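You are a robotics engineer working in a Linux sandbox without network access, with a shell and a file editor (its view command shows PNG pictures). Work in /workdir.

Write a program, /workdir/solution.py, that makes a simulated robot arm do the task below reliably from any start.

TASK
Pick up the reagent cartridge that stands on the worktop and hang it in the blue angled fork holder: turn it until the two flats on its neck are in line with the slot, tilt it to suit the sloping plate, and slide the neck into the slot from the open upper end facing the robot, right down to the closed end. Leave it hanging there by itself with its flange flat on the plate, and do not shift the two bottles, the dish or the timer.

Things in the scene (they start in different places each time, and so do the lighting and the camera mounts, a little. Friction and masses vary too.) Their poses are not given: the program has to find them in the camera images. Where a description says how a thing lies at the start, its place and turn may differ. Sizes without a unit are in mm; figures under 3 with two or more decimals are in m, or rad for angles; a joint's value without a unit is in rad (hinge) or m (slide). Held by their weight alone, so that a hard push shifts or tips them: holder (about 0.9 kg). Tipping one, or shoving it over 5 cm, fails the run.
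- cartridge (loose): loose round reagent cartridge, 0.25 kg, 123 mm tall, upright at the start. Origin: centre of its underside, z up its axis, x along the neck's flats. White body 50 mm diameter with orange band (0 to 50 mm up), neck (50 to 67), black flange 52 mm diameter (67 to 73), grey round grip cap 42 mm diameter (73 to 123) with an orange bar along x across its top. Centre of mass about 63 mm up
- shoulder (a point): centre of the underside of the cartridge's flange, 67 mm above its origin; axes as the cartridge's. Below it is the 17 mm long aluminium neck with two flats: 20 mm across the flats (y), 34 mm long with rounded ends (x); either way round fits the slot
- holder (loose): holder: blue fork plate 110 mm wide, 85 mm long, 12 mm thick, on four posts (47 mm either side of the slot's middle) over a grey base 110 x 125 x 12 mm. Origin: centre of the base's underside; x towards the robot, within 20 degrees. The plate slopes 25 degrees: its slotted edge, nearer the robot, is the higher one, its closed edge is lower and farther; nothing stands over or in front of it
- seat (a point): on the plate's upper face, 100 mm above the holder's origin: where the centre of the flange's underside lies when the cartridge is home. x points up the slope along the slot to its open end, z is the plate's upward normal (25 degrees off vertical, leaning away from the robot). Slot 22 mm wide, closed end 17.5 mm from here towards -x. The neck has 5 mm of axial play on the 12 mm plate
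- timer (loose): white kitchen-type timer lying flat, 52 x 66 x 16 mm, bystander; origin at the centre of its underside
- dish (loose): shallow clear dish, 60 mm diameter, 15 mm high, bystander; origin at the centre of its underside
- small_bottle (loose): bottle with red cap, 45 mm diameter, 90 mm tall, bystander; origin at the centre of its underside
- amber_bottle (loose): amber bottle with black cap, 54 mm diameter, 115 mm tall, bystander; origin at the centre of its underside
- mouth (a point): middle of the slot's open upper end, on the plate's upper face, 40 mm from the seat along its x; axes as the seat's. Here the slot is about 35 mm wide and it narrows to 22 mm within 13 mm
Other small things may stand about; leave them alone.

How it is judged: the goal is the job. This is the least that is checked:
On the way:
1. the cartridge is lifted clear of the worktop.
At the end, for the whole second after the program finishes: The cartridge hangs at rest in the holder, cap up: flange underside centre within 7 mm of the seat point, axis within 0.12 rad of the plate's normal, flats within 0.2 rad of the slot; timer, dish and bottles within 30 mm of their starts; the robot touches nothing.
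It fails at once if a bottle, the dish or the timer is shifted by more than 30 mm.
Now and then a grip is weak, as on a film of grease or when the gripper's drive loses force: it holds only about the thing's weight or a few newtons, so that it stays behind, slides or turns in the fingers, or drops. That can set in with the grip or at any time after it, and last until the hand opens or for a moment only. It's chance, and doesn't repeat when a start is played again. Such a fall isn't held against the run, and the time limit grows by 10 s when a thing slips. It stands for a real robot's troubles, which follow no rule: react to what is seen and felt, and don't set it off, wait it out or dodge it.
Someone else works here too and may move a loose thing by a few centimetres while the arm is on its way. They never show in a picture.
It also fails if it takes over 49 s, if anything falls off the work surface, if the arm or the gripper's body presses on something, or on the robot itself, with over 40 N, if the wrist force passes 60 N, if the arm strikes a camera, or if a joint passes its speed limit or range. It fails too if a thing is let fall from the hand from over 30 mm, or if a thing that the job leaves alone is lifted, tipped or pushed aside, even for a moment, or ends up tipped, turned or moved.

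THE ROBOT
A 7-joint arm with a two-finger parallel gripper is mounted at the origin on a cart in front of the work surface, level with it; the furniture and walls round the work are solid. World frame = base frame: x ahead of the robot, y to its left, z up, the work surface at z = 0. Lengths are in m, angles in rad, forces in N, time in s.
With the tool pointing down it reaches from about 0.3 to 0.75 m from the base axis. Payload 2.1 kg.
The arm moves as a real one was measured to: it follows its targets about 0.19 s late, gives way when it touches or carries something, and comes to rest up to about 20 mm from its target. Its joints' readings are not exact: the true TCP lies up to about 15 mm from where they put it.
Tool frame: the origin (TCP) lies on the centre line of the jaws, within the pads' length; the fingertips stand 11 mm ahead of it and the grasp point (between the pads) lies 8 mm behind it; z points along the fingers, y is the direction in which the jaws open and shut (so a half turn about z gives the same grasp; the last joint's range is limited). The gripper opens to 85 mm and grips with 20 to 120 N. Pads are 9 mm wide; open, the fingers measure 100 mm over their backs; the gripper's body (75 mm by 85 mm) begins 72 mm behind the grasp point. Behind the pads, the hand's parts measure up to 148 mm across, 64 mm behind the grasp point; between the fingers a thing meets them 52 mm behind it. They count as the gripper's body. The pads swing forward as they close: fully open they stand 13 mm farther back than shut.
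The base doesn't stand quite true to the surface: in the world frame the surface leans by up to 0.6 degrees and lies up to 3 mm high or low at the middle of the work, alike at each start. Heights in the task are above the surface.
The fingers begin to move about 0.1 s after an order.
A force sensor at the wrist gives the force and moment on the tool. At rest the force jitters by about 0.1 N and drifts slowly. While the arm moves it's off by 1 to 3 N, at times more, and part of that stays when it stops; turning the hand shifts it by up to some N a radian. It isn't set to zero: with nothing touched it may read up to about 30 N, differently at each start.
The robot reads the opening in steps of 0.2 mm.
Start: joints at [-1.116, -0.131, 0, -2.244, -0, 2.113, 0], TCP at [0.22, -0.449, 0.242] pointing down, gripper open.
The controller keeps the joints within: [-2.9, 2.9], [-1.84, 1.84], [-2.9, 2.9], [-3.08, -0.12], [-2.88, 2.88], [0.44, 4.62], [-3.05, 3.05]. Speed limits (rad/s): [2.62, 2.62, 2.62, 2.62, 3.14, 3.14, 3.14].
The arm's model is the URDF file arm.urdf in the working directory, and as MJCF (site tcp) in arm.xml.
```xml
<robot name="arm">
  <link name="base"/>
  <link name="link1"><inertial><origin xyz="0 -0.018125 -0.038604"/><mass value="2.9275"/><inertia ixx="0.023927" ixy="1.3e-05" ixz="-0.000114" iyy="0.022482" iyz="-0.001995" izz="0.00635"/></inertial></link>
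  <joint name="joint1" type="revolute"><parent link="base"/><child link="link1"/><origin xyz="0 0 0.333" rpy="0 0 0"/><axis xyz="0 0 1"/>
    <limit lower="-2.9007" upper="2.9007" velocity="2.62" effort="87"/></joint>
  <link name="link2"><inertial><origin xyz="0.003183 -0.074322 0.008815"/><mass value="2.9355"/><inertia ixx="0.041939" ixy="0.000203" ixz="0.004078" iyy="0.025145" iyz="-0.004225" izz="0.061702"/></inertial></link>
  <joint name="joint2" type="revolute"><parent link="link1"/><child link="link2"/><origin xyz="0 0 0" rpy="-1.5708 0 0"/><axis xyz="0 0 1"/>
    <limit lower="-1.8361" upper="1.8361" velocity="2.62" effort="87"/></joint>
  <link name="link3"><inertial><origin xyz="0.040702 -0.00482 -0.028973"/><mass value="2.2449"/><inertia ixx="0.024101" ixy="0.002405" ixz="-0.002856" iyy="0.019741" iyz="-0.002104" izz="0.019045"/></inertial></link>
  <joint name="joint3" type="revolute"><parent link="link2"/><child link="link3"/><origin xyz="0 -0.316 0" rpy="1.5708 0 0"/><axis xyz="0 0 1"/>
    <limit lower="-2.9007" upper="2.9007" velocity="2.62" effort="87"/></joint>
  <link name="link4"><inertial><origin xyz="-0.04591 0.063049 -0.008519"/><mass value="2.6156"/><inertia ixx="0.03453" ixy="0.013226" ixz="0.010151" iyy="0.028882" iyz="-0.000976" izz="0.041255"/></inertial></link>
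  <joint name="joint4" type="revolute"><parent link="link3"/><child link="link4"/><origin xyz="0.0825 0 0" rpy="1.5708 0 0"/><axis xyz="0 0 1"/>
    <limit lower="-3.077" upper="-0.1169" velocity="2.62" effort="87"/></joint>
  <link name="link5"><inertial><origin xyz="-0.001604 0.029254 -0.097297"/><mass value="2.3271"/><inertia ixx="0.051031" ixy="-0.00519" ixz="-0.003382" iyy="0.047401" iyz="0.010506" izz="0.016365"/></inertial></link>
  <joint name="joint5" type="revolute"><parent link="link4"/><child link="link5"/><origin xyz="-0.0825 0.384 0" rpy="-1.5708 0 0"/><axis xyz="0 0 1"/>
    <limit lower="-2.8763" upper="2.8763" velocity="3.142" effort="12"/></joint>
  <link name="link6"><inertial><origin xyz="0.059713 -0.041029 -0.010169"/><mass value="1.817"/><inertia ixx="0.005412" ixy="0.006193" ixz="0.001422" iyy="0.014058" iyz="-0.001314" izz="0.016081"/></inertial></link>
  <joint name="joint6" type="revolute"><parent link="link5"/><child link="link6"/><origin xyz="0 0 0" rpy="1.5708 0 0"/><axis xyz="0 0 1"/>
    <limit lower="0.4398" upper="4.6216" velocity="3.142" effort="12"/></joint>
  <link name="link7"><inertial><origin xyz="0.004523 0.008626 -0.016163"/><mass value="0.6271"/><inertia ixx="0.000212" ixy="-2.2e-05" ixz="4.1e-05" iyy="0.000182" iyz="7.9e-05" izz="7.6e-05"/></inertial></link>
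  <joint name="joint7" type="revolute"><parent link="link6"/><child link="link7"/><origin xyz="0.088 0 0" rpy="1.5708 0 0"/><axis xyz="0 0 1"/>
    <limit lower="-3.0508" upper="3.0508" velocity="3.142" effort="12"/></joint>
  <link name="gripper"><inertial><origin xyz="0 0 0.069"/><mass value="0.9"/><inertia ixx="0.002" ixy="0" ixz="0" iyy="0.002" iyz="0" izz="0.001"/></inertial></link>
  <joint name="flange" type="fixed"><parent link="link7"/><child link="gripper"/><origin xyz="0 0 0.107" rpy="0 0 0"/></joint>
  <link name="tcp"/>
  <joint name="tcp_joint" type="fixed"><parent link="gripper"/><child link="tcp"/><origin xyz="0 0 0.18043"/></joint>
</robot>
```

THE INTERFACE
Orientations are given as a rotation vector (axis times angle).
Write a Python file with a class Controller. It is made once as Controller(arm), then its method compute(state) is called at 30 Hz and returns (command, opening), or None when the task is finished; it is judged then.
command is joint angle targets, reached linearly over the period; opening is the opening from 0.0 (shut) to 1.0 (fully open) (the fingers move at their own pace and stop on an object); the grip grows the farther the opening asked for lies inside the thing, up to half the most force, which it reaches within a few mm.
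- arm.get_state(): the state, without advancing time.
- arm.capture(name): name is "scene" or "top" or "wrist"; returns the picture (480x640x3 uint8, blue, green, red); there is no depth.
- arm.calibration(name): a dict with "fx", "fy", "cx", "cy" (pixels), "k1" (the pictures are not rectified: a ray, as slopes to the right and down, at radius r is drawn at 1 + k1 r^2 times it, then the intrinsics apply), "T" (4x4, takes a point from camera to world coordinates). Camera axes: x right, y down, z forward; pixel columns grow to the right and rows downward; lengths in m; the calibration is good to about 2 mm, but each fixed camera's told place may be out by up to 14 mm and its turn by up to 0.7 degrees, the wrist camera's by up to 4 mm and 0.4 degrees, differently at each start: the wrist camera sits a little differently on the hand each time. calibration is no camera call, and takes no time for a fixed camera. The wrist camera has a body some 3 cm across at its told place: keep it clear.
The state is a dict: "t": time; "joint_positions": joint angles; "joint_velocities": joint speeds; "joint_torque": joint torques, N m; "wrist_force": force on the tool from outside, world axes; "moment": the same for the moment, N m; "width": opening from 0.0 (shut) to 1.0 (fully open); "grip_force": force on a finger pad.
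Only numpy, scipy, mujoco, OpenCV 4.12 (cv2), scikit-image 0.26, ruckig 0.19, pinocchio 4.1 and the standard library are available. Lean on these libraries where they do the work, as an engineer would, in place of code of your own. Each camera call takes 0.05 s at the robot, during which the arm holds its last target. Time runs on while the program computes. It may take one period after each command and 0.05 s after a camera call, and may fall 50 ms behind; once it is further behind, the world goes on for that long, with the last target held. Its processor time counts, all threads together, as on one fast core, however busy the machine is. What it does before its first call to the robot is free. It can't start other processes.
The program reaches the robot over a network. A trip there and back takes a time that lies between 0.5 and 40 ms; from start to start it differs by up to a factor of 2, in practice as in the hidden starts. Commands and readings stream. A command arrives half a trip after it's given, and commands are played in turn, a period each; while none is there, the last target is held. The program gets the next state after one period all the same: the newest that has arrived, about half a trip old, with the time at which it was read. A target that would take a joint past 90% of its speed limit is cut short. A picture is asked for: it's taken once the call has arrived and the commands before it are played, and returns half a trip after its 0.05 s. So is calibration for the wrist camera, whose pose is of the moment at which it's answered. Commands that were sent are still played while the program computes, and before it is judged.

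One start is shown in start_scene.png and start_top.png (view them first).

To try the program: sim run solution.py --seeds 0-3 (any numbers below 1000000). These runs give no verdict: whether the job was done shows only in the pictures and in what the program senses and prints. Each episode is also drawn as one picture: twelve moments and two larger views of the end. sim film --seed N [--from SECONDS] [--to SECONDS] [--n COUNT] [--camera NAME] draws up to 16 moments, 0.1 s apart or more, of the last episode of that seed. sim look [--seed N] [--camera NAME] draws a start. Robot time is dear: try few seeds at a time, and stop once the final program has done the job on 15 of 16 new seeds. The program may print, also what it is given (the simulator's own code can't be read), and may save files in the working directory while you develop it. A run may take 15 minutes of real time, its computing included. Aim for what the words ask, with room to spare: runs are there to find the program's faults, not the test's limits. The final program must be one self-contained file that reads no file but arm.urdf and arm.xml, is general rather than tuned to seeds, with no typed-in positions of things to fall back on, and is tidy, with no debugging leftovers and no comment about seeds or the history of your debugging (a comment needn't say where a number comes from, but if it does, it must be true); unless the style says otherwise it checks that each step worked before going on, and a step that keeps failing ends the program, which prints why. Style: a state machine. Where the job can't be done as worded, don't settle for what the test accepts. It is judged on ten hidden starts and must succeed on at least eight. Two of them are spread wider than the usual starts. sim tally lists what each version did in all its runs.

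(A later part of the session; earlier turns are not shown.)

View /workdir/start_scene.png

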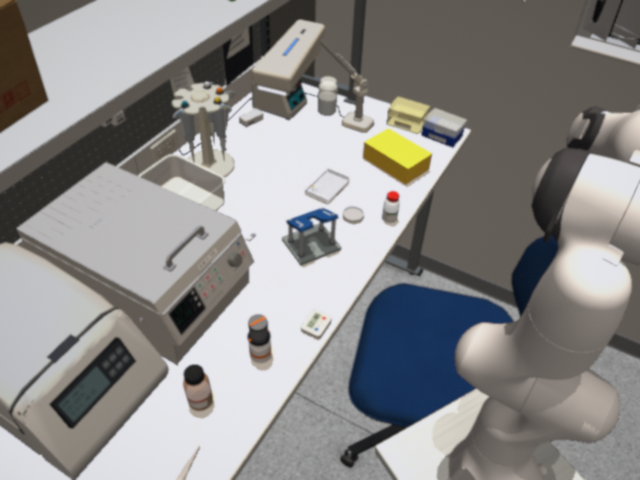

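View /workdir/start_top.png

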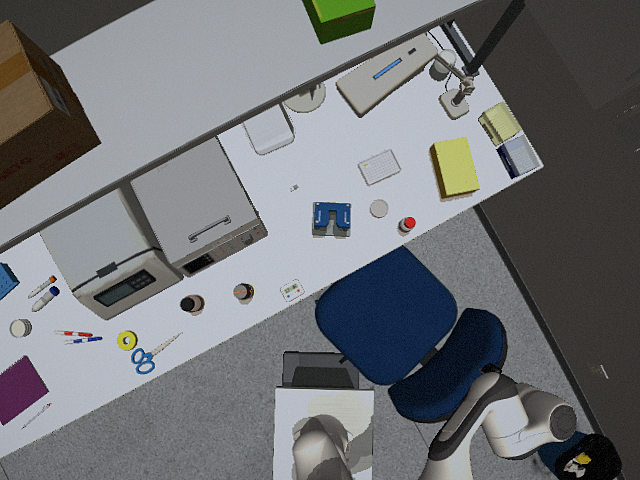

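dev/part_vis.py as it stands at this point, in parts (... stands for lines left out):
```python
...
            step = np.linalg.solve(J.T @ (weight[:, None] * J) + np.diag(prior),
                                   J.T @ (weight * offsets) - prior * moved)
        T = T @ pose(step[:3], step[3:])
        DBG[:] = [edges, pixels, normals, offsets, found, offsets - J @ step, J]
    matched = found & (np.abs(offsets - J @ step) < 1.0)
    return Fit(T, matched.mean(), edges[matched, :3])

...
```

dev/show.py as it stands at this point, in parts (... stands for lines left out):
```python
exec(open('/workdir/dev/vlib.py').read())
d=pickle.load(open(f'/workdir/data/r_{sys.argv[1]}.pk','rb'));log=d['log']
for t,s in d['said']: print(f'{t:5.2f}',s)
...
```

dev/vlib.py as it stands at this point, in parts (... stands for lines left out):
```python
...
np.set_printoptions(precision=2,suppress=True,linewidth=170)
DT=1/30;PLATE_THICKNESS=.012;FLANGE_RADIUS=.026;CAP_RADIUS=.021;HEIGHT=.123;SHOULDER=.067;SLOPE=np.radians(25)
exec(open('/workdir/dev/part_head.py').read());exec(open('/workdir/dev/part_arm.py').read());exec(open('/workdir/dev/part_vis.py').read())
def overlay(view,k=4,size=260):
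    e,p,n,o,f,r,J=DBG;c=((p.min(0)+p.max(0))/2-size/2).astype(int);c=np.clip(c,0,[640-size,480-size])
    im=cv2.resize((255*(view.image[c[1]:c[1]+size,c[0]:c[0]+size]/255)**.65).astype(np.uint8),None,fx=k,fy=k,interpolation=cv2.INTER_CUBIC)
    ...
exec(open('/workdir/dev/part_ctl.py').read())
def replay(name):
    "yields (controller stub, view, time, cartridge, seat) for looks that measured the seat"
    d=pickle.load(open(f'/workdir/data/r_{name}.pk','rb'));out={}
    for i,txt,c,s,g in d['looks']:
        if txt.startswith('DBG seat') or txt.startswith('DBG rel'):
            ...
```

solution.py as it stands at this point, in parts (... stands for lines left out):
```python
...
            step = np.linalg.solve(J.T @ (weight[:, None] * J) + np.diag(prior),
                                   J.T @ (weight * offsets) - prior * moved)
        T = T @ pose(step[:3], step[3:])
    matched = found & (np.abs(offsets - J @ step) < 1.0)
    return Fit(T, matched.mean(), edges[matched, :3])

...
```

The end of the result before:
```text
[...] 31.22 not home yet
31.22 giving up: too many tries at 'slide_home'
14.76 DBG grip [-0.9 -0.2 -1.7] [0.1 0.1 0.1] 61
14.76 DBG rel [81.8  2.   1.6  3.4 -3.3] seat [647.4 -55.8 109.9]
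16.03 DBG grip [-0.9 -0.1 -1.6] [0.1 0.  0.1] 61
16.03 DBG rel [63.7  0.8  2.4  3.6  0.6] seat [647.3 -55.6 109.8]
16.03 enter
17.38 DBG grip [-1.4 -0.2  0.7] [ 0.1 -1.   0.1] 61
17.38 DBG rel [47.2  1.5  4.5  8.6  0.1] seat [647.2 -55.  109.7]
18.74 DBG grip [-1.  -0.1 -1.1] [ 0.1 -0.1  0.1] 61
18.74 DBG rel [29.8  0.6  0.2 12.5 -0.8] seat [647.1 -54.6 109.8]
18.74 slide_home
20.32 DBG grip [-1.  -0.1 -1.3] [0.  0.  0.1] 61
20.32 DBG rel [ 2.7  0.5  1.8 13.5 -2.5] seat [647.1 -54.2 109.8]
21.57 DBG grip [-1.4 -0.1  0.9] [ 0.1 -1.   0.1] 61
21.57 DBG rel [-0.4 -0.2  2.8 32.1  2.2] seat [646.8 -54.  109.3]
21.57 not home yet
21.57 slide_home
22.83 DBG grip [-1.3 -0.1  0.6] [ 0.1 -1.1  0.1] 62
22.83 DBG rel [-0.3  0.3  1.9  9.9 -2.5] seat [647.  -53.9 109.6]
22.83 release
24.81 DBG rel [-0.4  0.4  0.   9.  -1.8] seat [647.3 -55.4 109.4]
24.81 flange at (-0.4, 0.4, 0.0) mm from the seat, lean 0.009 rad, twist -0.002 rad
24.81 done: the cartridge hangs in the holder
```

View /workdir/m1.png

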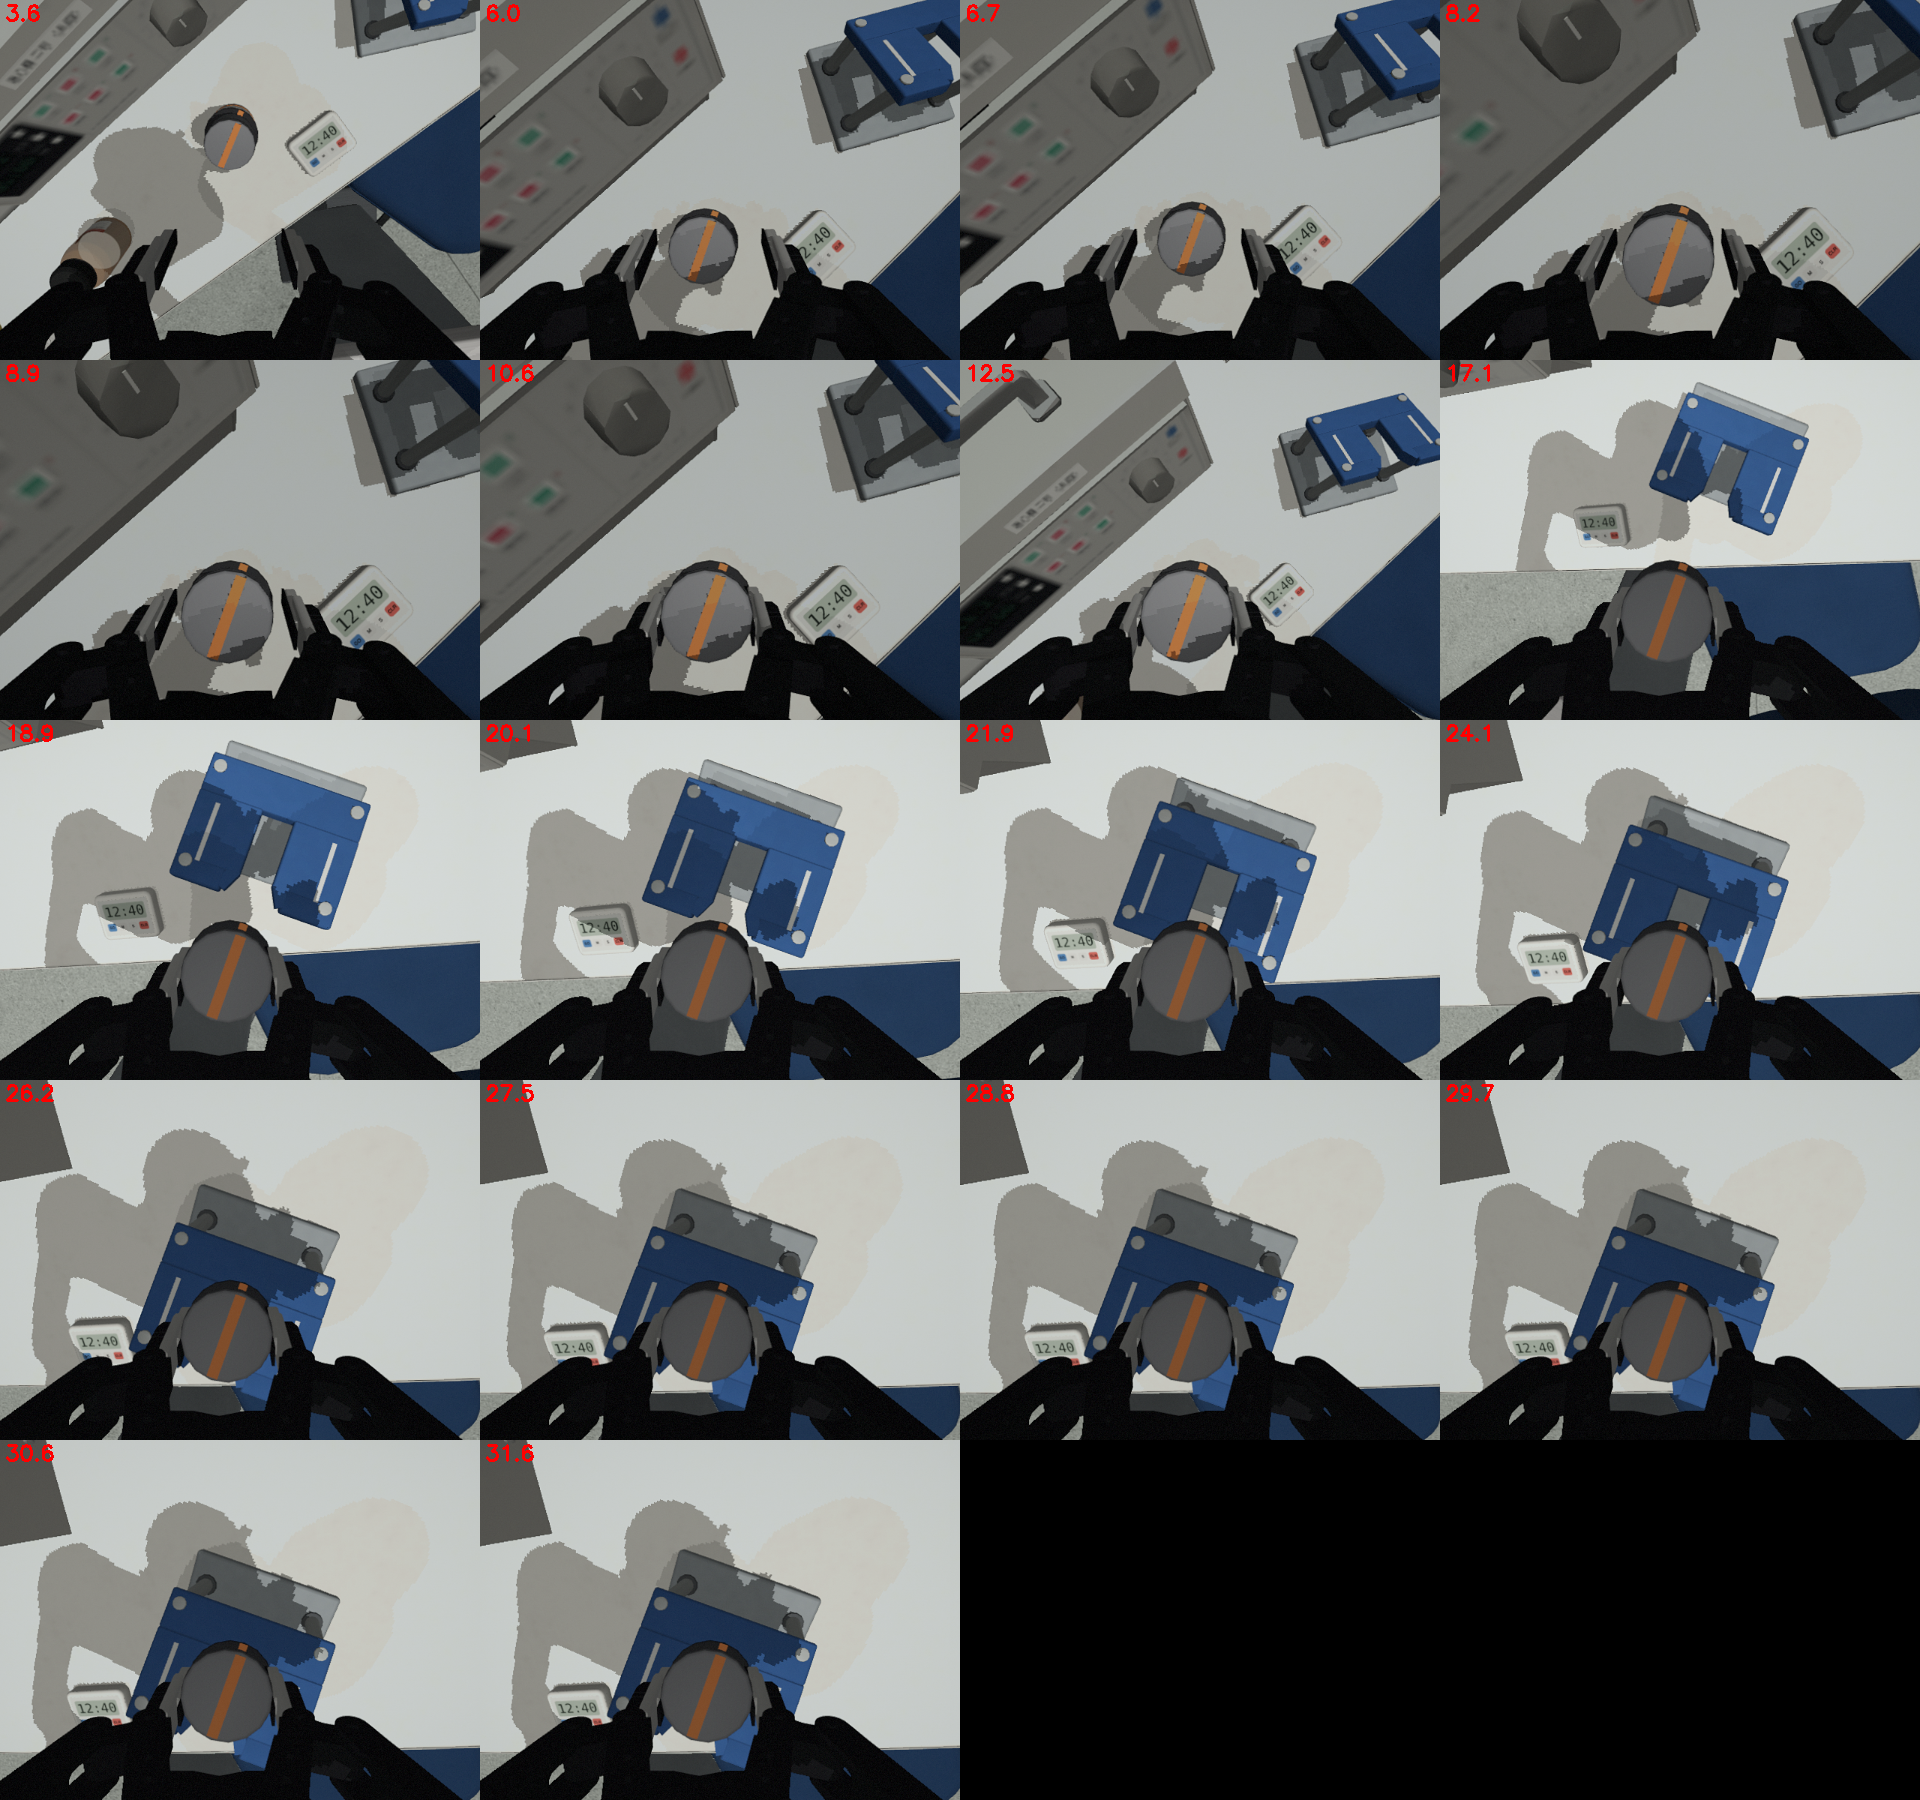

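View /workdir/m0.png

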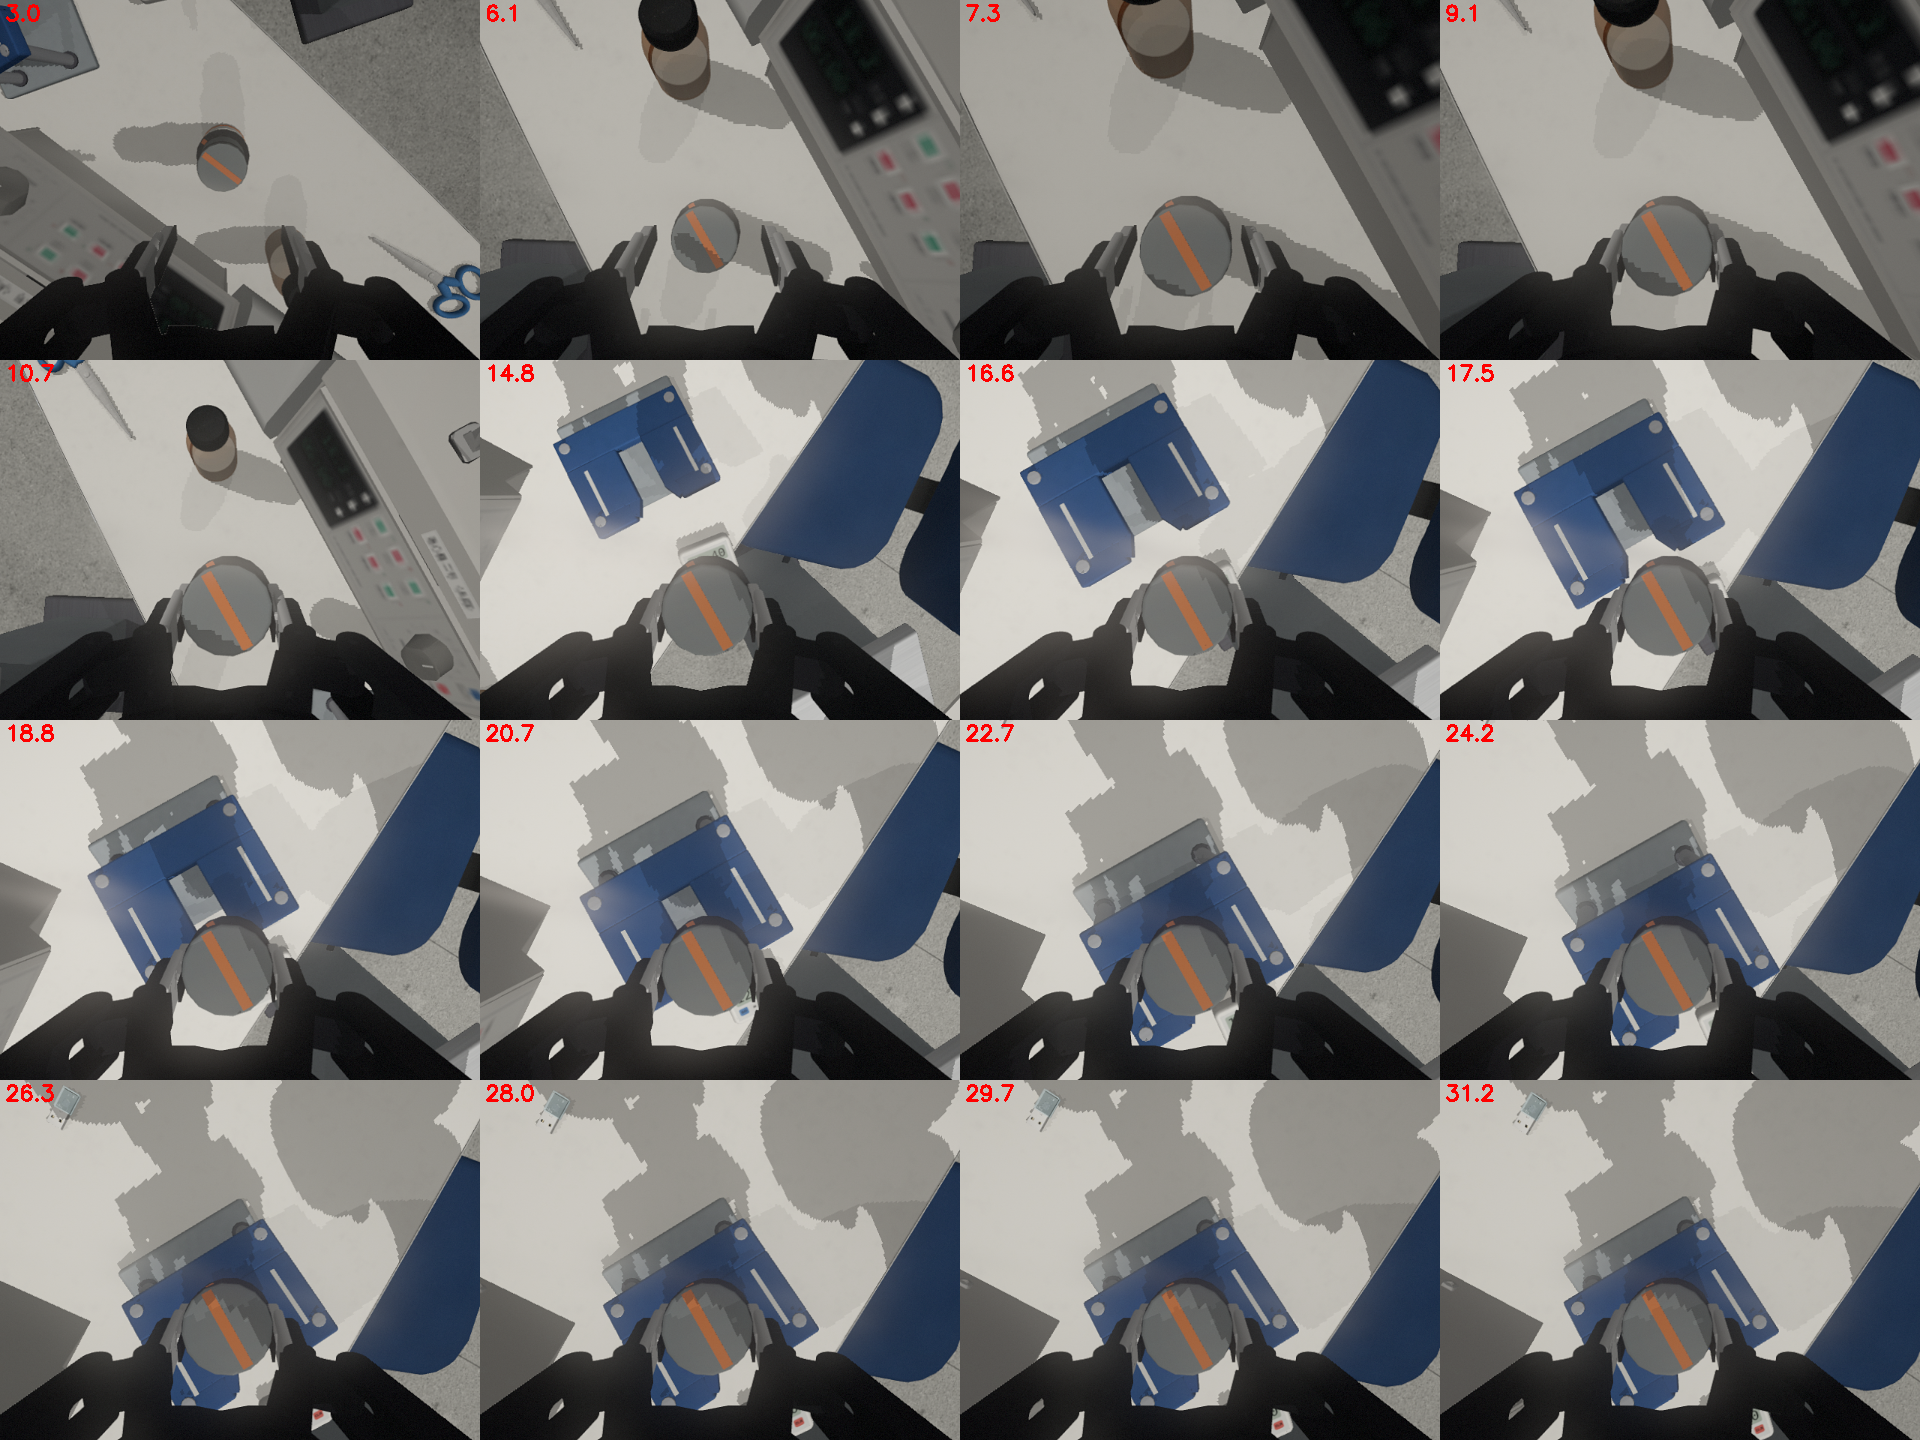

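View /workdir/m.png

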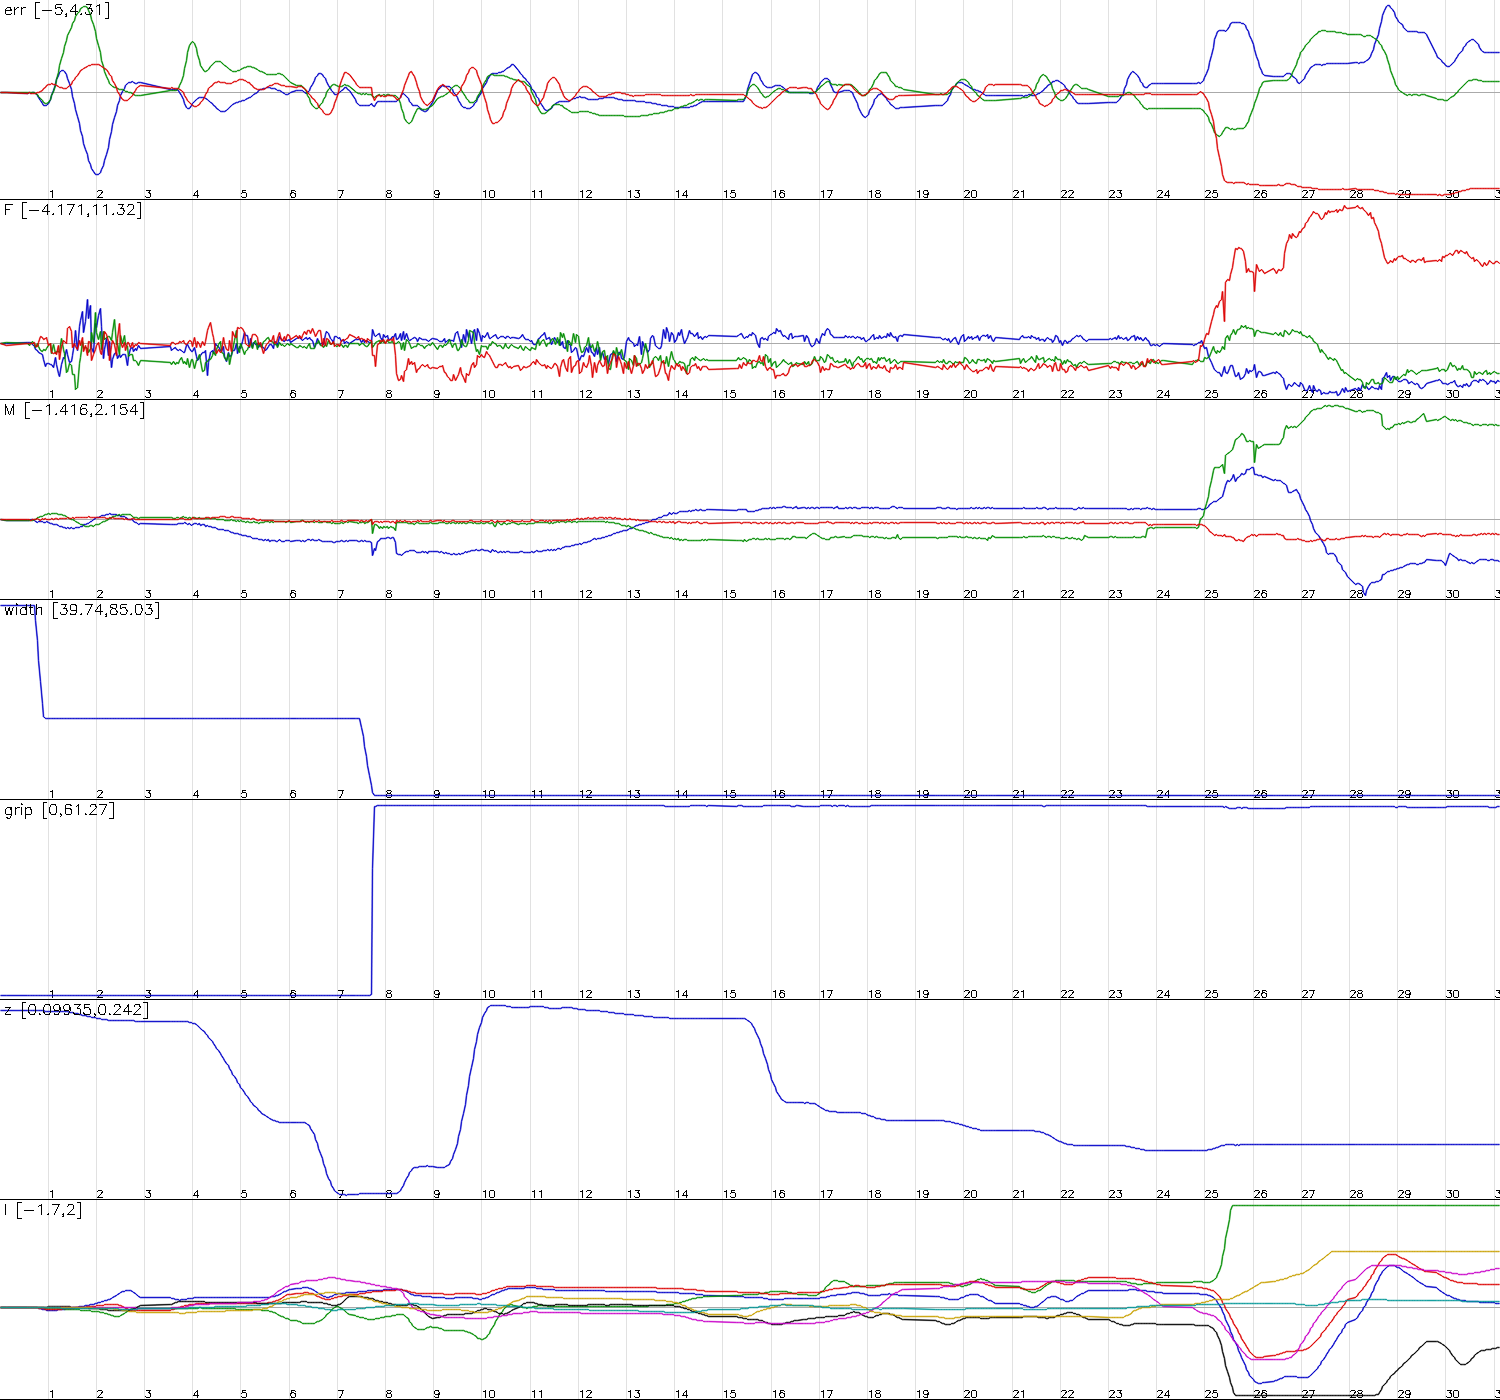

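```bash
cd /workdir; cat > dev/dlib.py <<'E'
import sys,pickle,glob,time
src=open('/workdir/solution.py').read().replace("    matched = found & (","    DBG[:] = [edges, pixels, normals, offsets, found, offsets - J @ step, J]\n    matched = found & (")
DBG=[];exec(src)
np.set_printoptions(precision=1,suppress=True,linewidth=200)
s=open('/workdir/dev/vlib.py').read();exec(s[s.index('def overlay'):s.index('def fmt')])
def looks(name):
    d=pickle.load(open(name if '/' in name else f'/workdir/data/r_{name}.pk','rb'));L={}
    for i,txt,c,s,g in d['looks']:
        if c is not None: L[i]=(c,s,g)
    for i,(c,s,g) in L.items():
        k=Controller(None);k.mount=d['mount'];k.lens=d['lens'];k.state=d['shots'][i][2];k.seat=s;k.cartridge=c;k.grip=g
        yield k,View(d['shots'][i][1],k.lens,k.hand()@k.mount)
E
cat > dev/t2.py <<'E'
exec(open('dev/dlib.py').read())
o=[]
def bar(eye): return rectangle(-0.01903, 0.01903, -0.00253, 0.00253, 0.1235, 1, ORANGE)
for f in sorted(glob.glob('data/r_19[56]*')):
    g=None;print(f)
    for k,v in looks(f):
        if k.grip is None: continue
        if g is None: g=inverse(k.hand())@k.cartridge
        T=k.hand()@g;h=k.cover(behind_plate,k.seat)
        r=fit_edges(v,bar,T,[.01]*3+[1e-4,1e-4,.3],(3,2,2),h);dd=inverse(T@pose(HEIGHT*UP))@r.T@pose(HEIGHT*UP)
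        fit_edges(v,cartridge_edges,T,[1e-6]*6,(3,),h);e,p,n,of,fo,res,J=DBG
        parts=[(e[:,9]==CONTRAST),(e[:,9]==DARK)]
        print(f"{k.state['t']:5.1f} bar",dd[:3,3]*1e3,round(r.support,2),[(int(m.sum()),int((m&fo).sum()),np.percentile(of[m&fo],[20,50,80]).round(1).tolist() if (m&fo).any() else 0) for m in parts])
        if (f[7:14],round(k.state['t'])) in (('1956295',12),('1956295',26),('1962647',24),('1955373',17)): o.append(overlay(v,5,160))
cv2.imwrite('m.png',np.vstack([np.hstack(o[:2]),np.hstack(o[2:4])]))
E
python dev/t2.py
```

View /workdir/m.png

```text
data/r_1954427.pk
  9.4 bar [ 0.  -0.   0.3] 1.0 [(58, 58, [-0.3, -0.1, 0.2]), (29, 29, [-0.0, -0.0, 0.1])]
 11.2 bar [ 0.  -0.   0.3] 1.0 [(58, 58, [-0.2, -0.0, 0.4]), (29, 29, [-0.1, -0.0, 0.0])]
 13.2 bar [ 0.1 -0.   0.2] 1.0 [(58, 58, [-0.1, 0.3, 1.4]), (29, 29, [-0.0, 0.1, 0.2])]
 14.8 bar [ 0.1 -0.   0.2] 1.0 [(58, 58, [-0.2, 0.3, 1.2]), (29, 29, [-0.1, 0.0, 0.1])]
 15.9 bar [ 0.1 -0.   0.2] 1.0 [(58, 58, [-0.2, 0.2, 1.2]), (29, 29, [-0.0, 0.0, 0.1])]
 17.3 bar [ 0.1 -0.   0.2] 1.0 [(58, 58, [-0.2, 0.2, 1.2]), (29, 29, [-0.0, 0.1, 0.2])]
 18.9 bar [ 0.1 -0.   0.2] 1.0 [(58, 58, [-0.1, 0.3, 1.2]), (29, 29, [0.1, 0.1, 0.2])]
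 20.5 bar [ 0.1 -0.   0.2] 1.0 [(58, 58, [-0.0, 0.3, 1.5]), (29, 29, [0.1, 0.1, 0.2])]
 21.9 bar [ 0.1 -0.   0.1] 1.0 [(58, 58, [-0.1, 0.3, 1.4]), (29, 29, [-0.0, 0.1, 0.2])]
data/r_1954619.pk
  8.3 bar [-0.  -0.   0.3] 0.96 [(55, 55, [-0.2, 0.0, 0.7]), (32, 32, [-0.1, 0.0, 0.1])]
 10.0 bar [-0.  -0.   0.3] 1.0 [(55, 54, [-0.3, 0.1, 0.5]), (32, 32, [-0.2, -0.1, -0.1])]
 12.6 bar [ 0.1 -0.   0.1] 0.98 [(55, 53, [-0.1, 0.1, 0.5]), (32, 32, [-0.3, -0.2, 0.2])]
 14.2 bar [0.1 0.  0.5] 1.0 [(55, 53, [-0.1, 0.1, 0.5]), (32, 32, [-0.2, -0.2, -0.1])]
 15.1 bar [0.1 0.  0.5] 1.0 [(55, 55, [-0.1, 0.1, 0.7]), (32, 32, [-0.3, -0.2, -0.1])]
 16.4 bar [0.1 0.  0.3] 1.0 [(55, 52, [-0.2, 0.0, 0.6]), (32, 30, [-0.2, -0.1, 0.1])]
 17.8 bar [ 0.1 -0.   0. ] 1.0 [(55, 55, [-0.1, 0.1, 0.8]), (32, 30, [-0.0, 0.0, 0.1])]
 19.3 bar [ 0.1 -0.  -0.1] 0.96 [(55, 55, [-0.0, 0.1, 0.5]), (32, 32, [-0.1, 0.0, 0.1])]
 20.6 bar [ 0.1 -0.  -0.1] 0.96 [(55, 55, [-0.0, 0.1, 0.5]), (32, 32, [-0.1, 0.0, 0.2])]
data/r_1955373.pk
  7.5 bar [-0.1 -0.   0.3] 1.0 [(58, 58, [-0.2, 0.2, 1.5]), (31, 31, [-0.1, -0.0, 0.0])]
  9.4 bar [-0.1  0.   0.3] 1.0 [(58, 58, [-0.2, 0.0, 0.5]), (31, 31, [-0.2, -0.1, 0.0])]
 12.4 bar [-0.   0.   0.3] 1.0 [(58, 48, [-0.1, 0.2, 1.2]), (31, 31, [-0.2, -0.1, 0.0])]
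 13.4 bar [-0.  -0.   0.3] 1.0 [(58, 54, [-0.1, 0.1, 0.8]), (31, 31, [-0.2, -0.2, -0.0])]
 14.8 bar [-0.  -0.   0.3] 1.0 [(58, 50, [-0.1, 0.2, 0.9]), (31, 31, [-0.3, -0.2, -0.1])]
 16.0 bar [-0.  -0.   0.3] 1.0 [(58, 55, [-0.1, 0.1, 0.6]), (31, 31, [-0.3, -0.2, -0.2])]
 17.4 bar [-0.  -0.   0.3] 1.0 [(58, 56, [-0.0, 0.1, 0.7]), (31, 31, [-0.2, -0.1, -0.0])]
 18.7 bar [-0.  -0.   0.3] 1.0 [(58, 57, [-0.1, 0.1, 0.4]), (31, 31, [-0.1, -0.1, -0.0])]
 20.3 bar [-0.  -0.   0.3] 1.0 [(58, 58, [-0.0, 0.2, 0.8]), (31, 31, [-0.1, -0.1, -0.0])]
 21.6 bar [-0.  -0.   0.3] 1.0 [(58, 58, [-0.0, 0.2, 1.2]), (31, 31, [-0.1, -0.1, -0.0])]
 22.8 bar [-0.1 -0.   0.4] 1.0 [(58, 56, [-0.1, 0.1, 0.5]), (31, 31, [-0.5, -0.4, -0.3])]
data/r_1956295.pk
 10.6 bar [-0.  -0.   0.2] 1.0 [(56, 50, [-0.3, -0.1, 0.5]), (31, 31, [-0.1, -0.0, 0.1])]
 12.5 bar [-0.  -0.   0.2] 1.0 [(56, 56, [-0.2, -0.1, 0.3]), (31, 31, [-0.0, 0.1, 0.1])]
 17.1 bar [-0.1 -0.1  0.2] 1.0 [(56, 39, [-0.2, 0.1, 1.3]), (31, 31, [0.0, 0.1, 0.3])]
 18.9 bar [-0.  -0.1  0.2] 1.0 [(56, 34, [-0.2, 0.2, 1.3]), (31, 31, [-0.0, 0.1, 0.3])]
 20.1 bar [-0.  -0.1  0.2] 1.0 [(56, 36, [-0.1, 0.2, 1.6]), (31, 31, [-0.0, 0.2, 0.3])]
 21.9 bar [-0.  -0.1  0.3] 1.0 [(56, 41, [-0.3, 0.1, 1.3]), (31, 31, [0.2, 0.2, 0.4])]
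 24.1 bar [-0.  -0.1  0.3] 1.0 [(56, 45, [-0.3, 0.0, 1.3]), (31, 31, [0.2, 0.3, 0.4])]
 26.2 bar [-0.  -0.1  0.1] 1.0 [(56, 56, [-0.2, -0.0, 1.1]), (31, 31, [0.2, 0.3, 0.4])]
 27.5 bar [-0.1 -0.1  0.2] 1.0 [(56, 54, [-0.3, -0.1, 0.6]), (31, 31, [-0.0, 0.1, 0.1])]
 28.8 bar [-0.1 -0.1  0.3] 1.0 [(56, 56, [-0.3, -0.0, 1.2]), (31, 31, [-0.1, -0.0, 0.0])]
 29.7 bar [-0.1 -0.1  0.3] 1.0 [(56, 55, [-0.3, -0.1, 0.8]), (31, 31, [-0.1, -0.1, 0.0])]
 30.6 bar [-0.1 -0.1  0.2] 1.0 [(56, 54, [-0.3, -0.0, 0.7]), (31, 31, [-0.0, 0.0, 0.1])]
 31.6 bar [-0.1 -0.1  0.2] 1.0 [(56, 54, [-0.3, -0.0, 0.7]), (31, 31, [0.0, 0.1, 0.2])]
data/r_1959456.pk
  8.9 bar [ 0.  -0.   0.1] 1.0 [(57, 57, [-0.3, -0.1, 0.2]), (31, 31, [-0.1, -0.0, 0.1])]
 10.5 bar [0.1 0.  0. ] 1.0 [(57, 57, [-0.3, -0.1, 0.2]), (31, 31, [-0.1, -0.0, 0.0])]
 12.4 bar [0.1 0.  0.1] 1.0 [(57, 56, [-0.4, 0.0, 1.7]), (31, 31, [-0.2, 0.0, 0.1])]
 13.9 bar [0.1 0.  0. ] 1.0 [(57, 57, [-0.3, 0.1, 1.3]), (31, 31, [-0.1, -0.0, 0.1])]
 14.8 bar [0.1 0.  0.1] 1.0 [(57, 57, [-0.3, 0.2, 0.9]), (31, 31, [-0.1, -0.0, 0.1])]
 16.1 bar [0.1 0.  0.1] 1.0 [(57, 57, [-0.3, -0.0, 0.5]), (31, 31, [-0.1, 0.1, 0.2])]
 17.4 bar [0.1 0.  0. ] 1.0 [(57, 57, [-0.4, 0.1, 0.9]), (31, 31, [0.1, 0.2, 0.2])]
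 19.0 bar [0.1 0.  0. ] 1.0 [(57, 57, [-0.3, 0.1, 1.0]), (31, 31, [0.0, 0.1, 0.2])]
 20.2 bar [ 0.1 -0.   0.1] 1.0 [(57, 57, [-0.3, 0.1, 1.2]), (31, 31, [-0.0, 0.1, 0.2])]
data/r_1959653.pk
 10.1 bar [-0.2  0.   0.4] 1.0 [(55, 35, [-0.1, 0.1, 0.7]), (30, 30, [-0.1, -0.1, 0.0])]
 12.1 bar [-0.2  0.   0.5] 1.0 [(55, 39, [-0.3, 0.0, 0.5]), (30, 30, [-0.1, -0.1, 0.0])]
 14.5 bar [-0.2 -0.   0.3] 1.0 [(55, 55, [-0.5, 0.1, 1.2]), (30, 30, [0.1, 0.2, 0.2])]
 16.0 bar [-0.2  0.   0.3] 1.0 [(55, 55, [-0.4, 0.2, 1.2]), (30, 30, [-0.0, 0.0, 0.1])]
 16.9 bar [-0.2  0.   0.4] 1.0 [(55, 54, [-0.4, 0.1, 1.1]), (30, 30, [-0.1, 0.0, 0.1])]
 18.2 bar [-0.2  0.   0.3] 1.0 [(55, 54, [-0.4, 0.1, 1.3]), (30, 30, [0.0, 0.1, 0.4])]
 19.6 bar [-0.2  0.   0.3] 1.0 [(55, 54, [-0.4, 0.1, 1.2]), (30, 30, [0.1, 0.2, 0.4])]
 21.1 bar [-0.2  0.   0.3] 1.0 [(55, 55, [-0.4, 0.1, 1.1]), (30, 30, [0.1, 0.2, 0.4])]
 22.4 bar [-0.2  0.   0.4] 1.0 [(55, 55, [-0.4, 0.1, 1.2]), (30, 30, [0.1, 0.2, 0.4])]
data/r_1961815.pk
  9.4 bar [0.  0.  0.2] 1.0 [(55, 55, [-0.2, -0.0, 0.2]), (32, 32, [-0.1, 0.0, 0.1])]
 11.2 bar [ 0.  -0.   0.2] 1.0 [(55, 55, [-0.2, -0.0, 0.4]), (32, 32, [-0.1, 0.0, 0.1])]
 13.7 bar [ 0.  -0.1  0.1] 1.0 [(55, 51, [-0.4, -0.1, 0.2]), (32, 29, [0.1, 0.3, 0.5])]
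 15.1 bar [ 0.  -0.1  0.1] 1.0 [(55, 51, [-0.3, -0.0, 0.1]), (32, 32, [0.0, 0.1, 0.2])]
 16.2 bar [ 0.  -0.1  0.1] 1.0 [(55, 50, [-0.3, -0.0, 0.2]), (32, 32, [0.0, 0.1, 0.2])]
 17.0 bar [ 0.  -0.1  0.1] 1.0 [(55, 50, [-0.3, -0.0, 0.2]), (32, 32, [0.0, 0.1, 0.2])]
 18.5 bar [ 0.  -0.1  0.1] 1.0 [(55, 49, [-0.3, -0.0, 0.2]), (32, 32, [0.1, 0.2, 0.3])]
 20.1 bar [ 0.  -0.1  0.1] 1.0 [(55, 55, [-0.3, -0.0, 0.1]), (32, 32, [0.1, 0.3, 0.5])]
 21.8 bar [ 0.  -0.1  0.1] 1.0 [(55, 55, [-0.3, -0.1, 0.2]), (32, 32, [0.2, 0.3, 0.6])]
 23.1 bar [ 0.  -0.1  0. ] 1.0 [(55, 55, [-0.3, -0.1, 0.1]), (32, 32, [0.1, 0.3, 0.5])]
data/r_1962647.pk
  9.1 bar [ 0.  -0.   0.1] 1.0 [(58, 58, [-0.2, -0.0, 0.4]), (31, 31, [-0.1, 0.0, 0.1])]
 10.7 bar [ 0.  -0.   0.1] 1.0 [(58, 58, [-0.2, -0.0, 0.4]), (31, 31, [-0.1, 0.0, 0.1])]
 14.8 bar [ 0.  -0.1  0.1] 1.0 [(58, 54, [-0.4, 0.2, 1.0]), (31, 27, [0.0, 0.2, 0.3])]
 16.6 bar [ 0.  -0.1  0.1] 1.0 [(58, 53, [-0.5, -0.1, 1.0]), (31, 30, [0.0, 0.1, 0.2])]
 17.5 bar [ 0.  -0.1  0.1] 1.0 [(58, 52, [-0.5, -0.1, 1.0]), (31, 31, [-0.0, 0.1, 0.2])]
 18.8 bar [ 0.  -0.1  0.2] 1.0 [(58, 57, [-0.5, -0.1, 1.0]), (31, 17, [-0.1, 0.0, 0.1])]
 20.7 bar [ 0.  -0.1  0.1] 1.0 [(58, 57, [-0.5, -0.0, 1.0]), (31, 18, [0.0, 0.1, 0.2])]
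 22.7 bar [ 0.  -0.1  0.2] 1.0 [(58, 55, [-0.3, -0.1, 1.1]), (31, 16, [0.0, 0.3, 0.3])]
 24.2 bar [ 0.  -0.1  0.1] 1.0 [(58, 58, [-0.3, 0.0, 1.0]), (31, 16, [0.1, 0.2, 0.3])]
 26.3 bar [ 0.5 -0.5  0.5] 1.0 [(58, 56, [-1.2, -0.5, 0.9]), (31, 9, [-2.6, -1.9, -1.1])]
 28.0 bar [ 0.5 -0.4  0.4] 1.0 [(58, 56, [-1.2, -0.5, 0.8]), (31, 4, [-2.5, -2.2, -1.6])]
 29.7 bar [ 0.4 -0.4  0.1] 1.0 [(58, 56, [-1.0, -0.4, 0.7]), (31, 8, [-2.3, -2.1, -0.8])]
 31.2 bar [ 0.4 -0.3  0.2] 1.0 [(58, 56, [-1.0, -0.5, 0.6]), (31, 6, [-2.4, -2.2, -1.9])]
```

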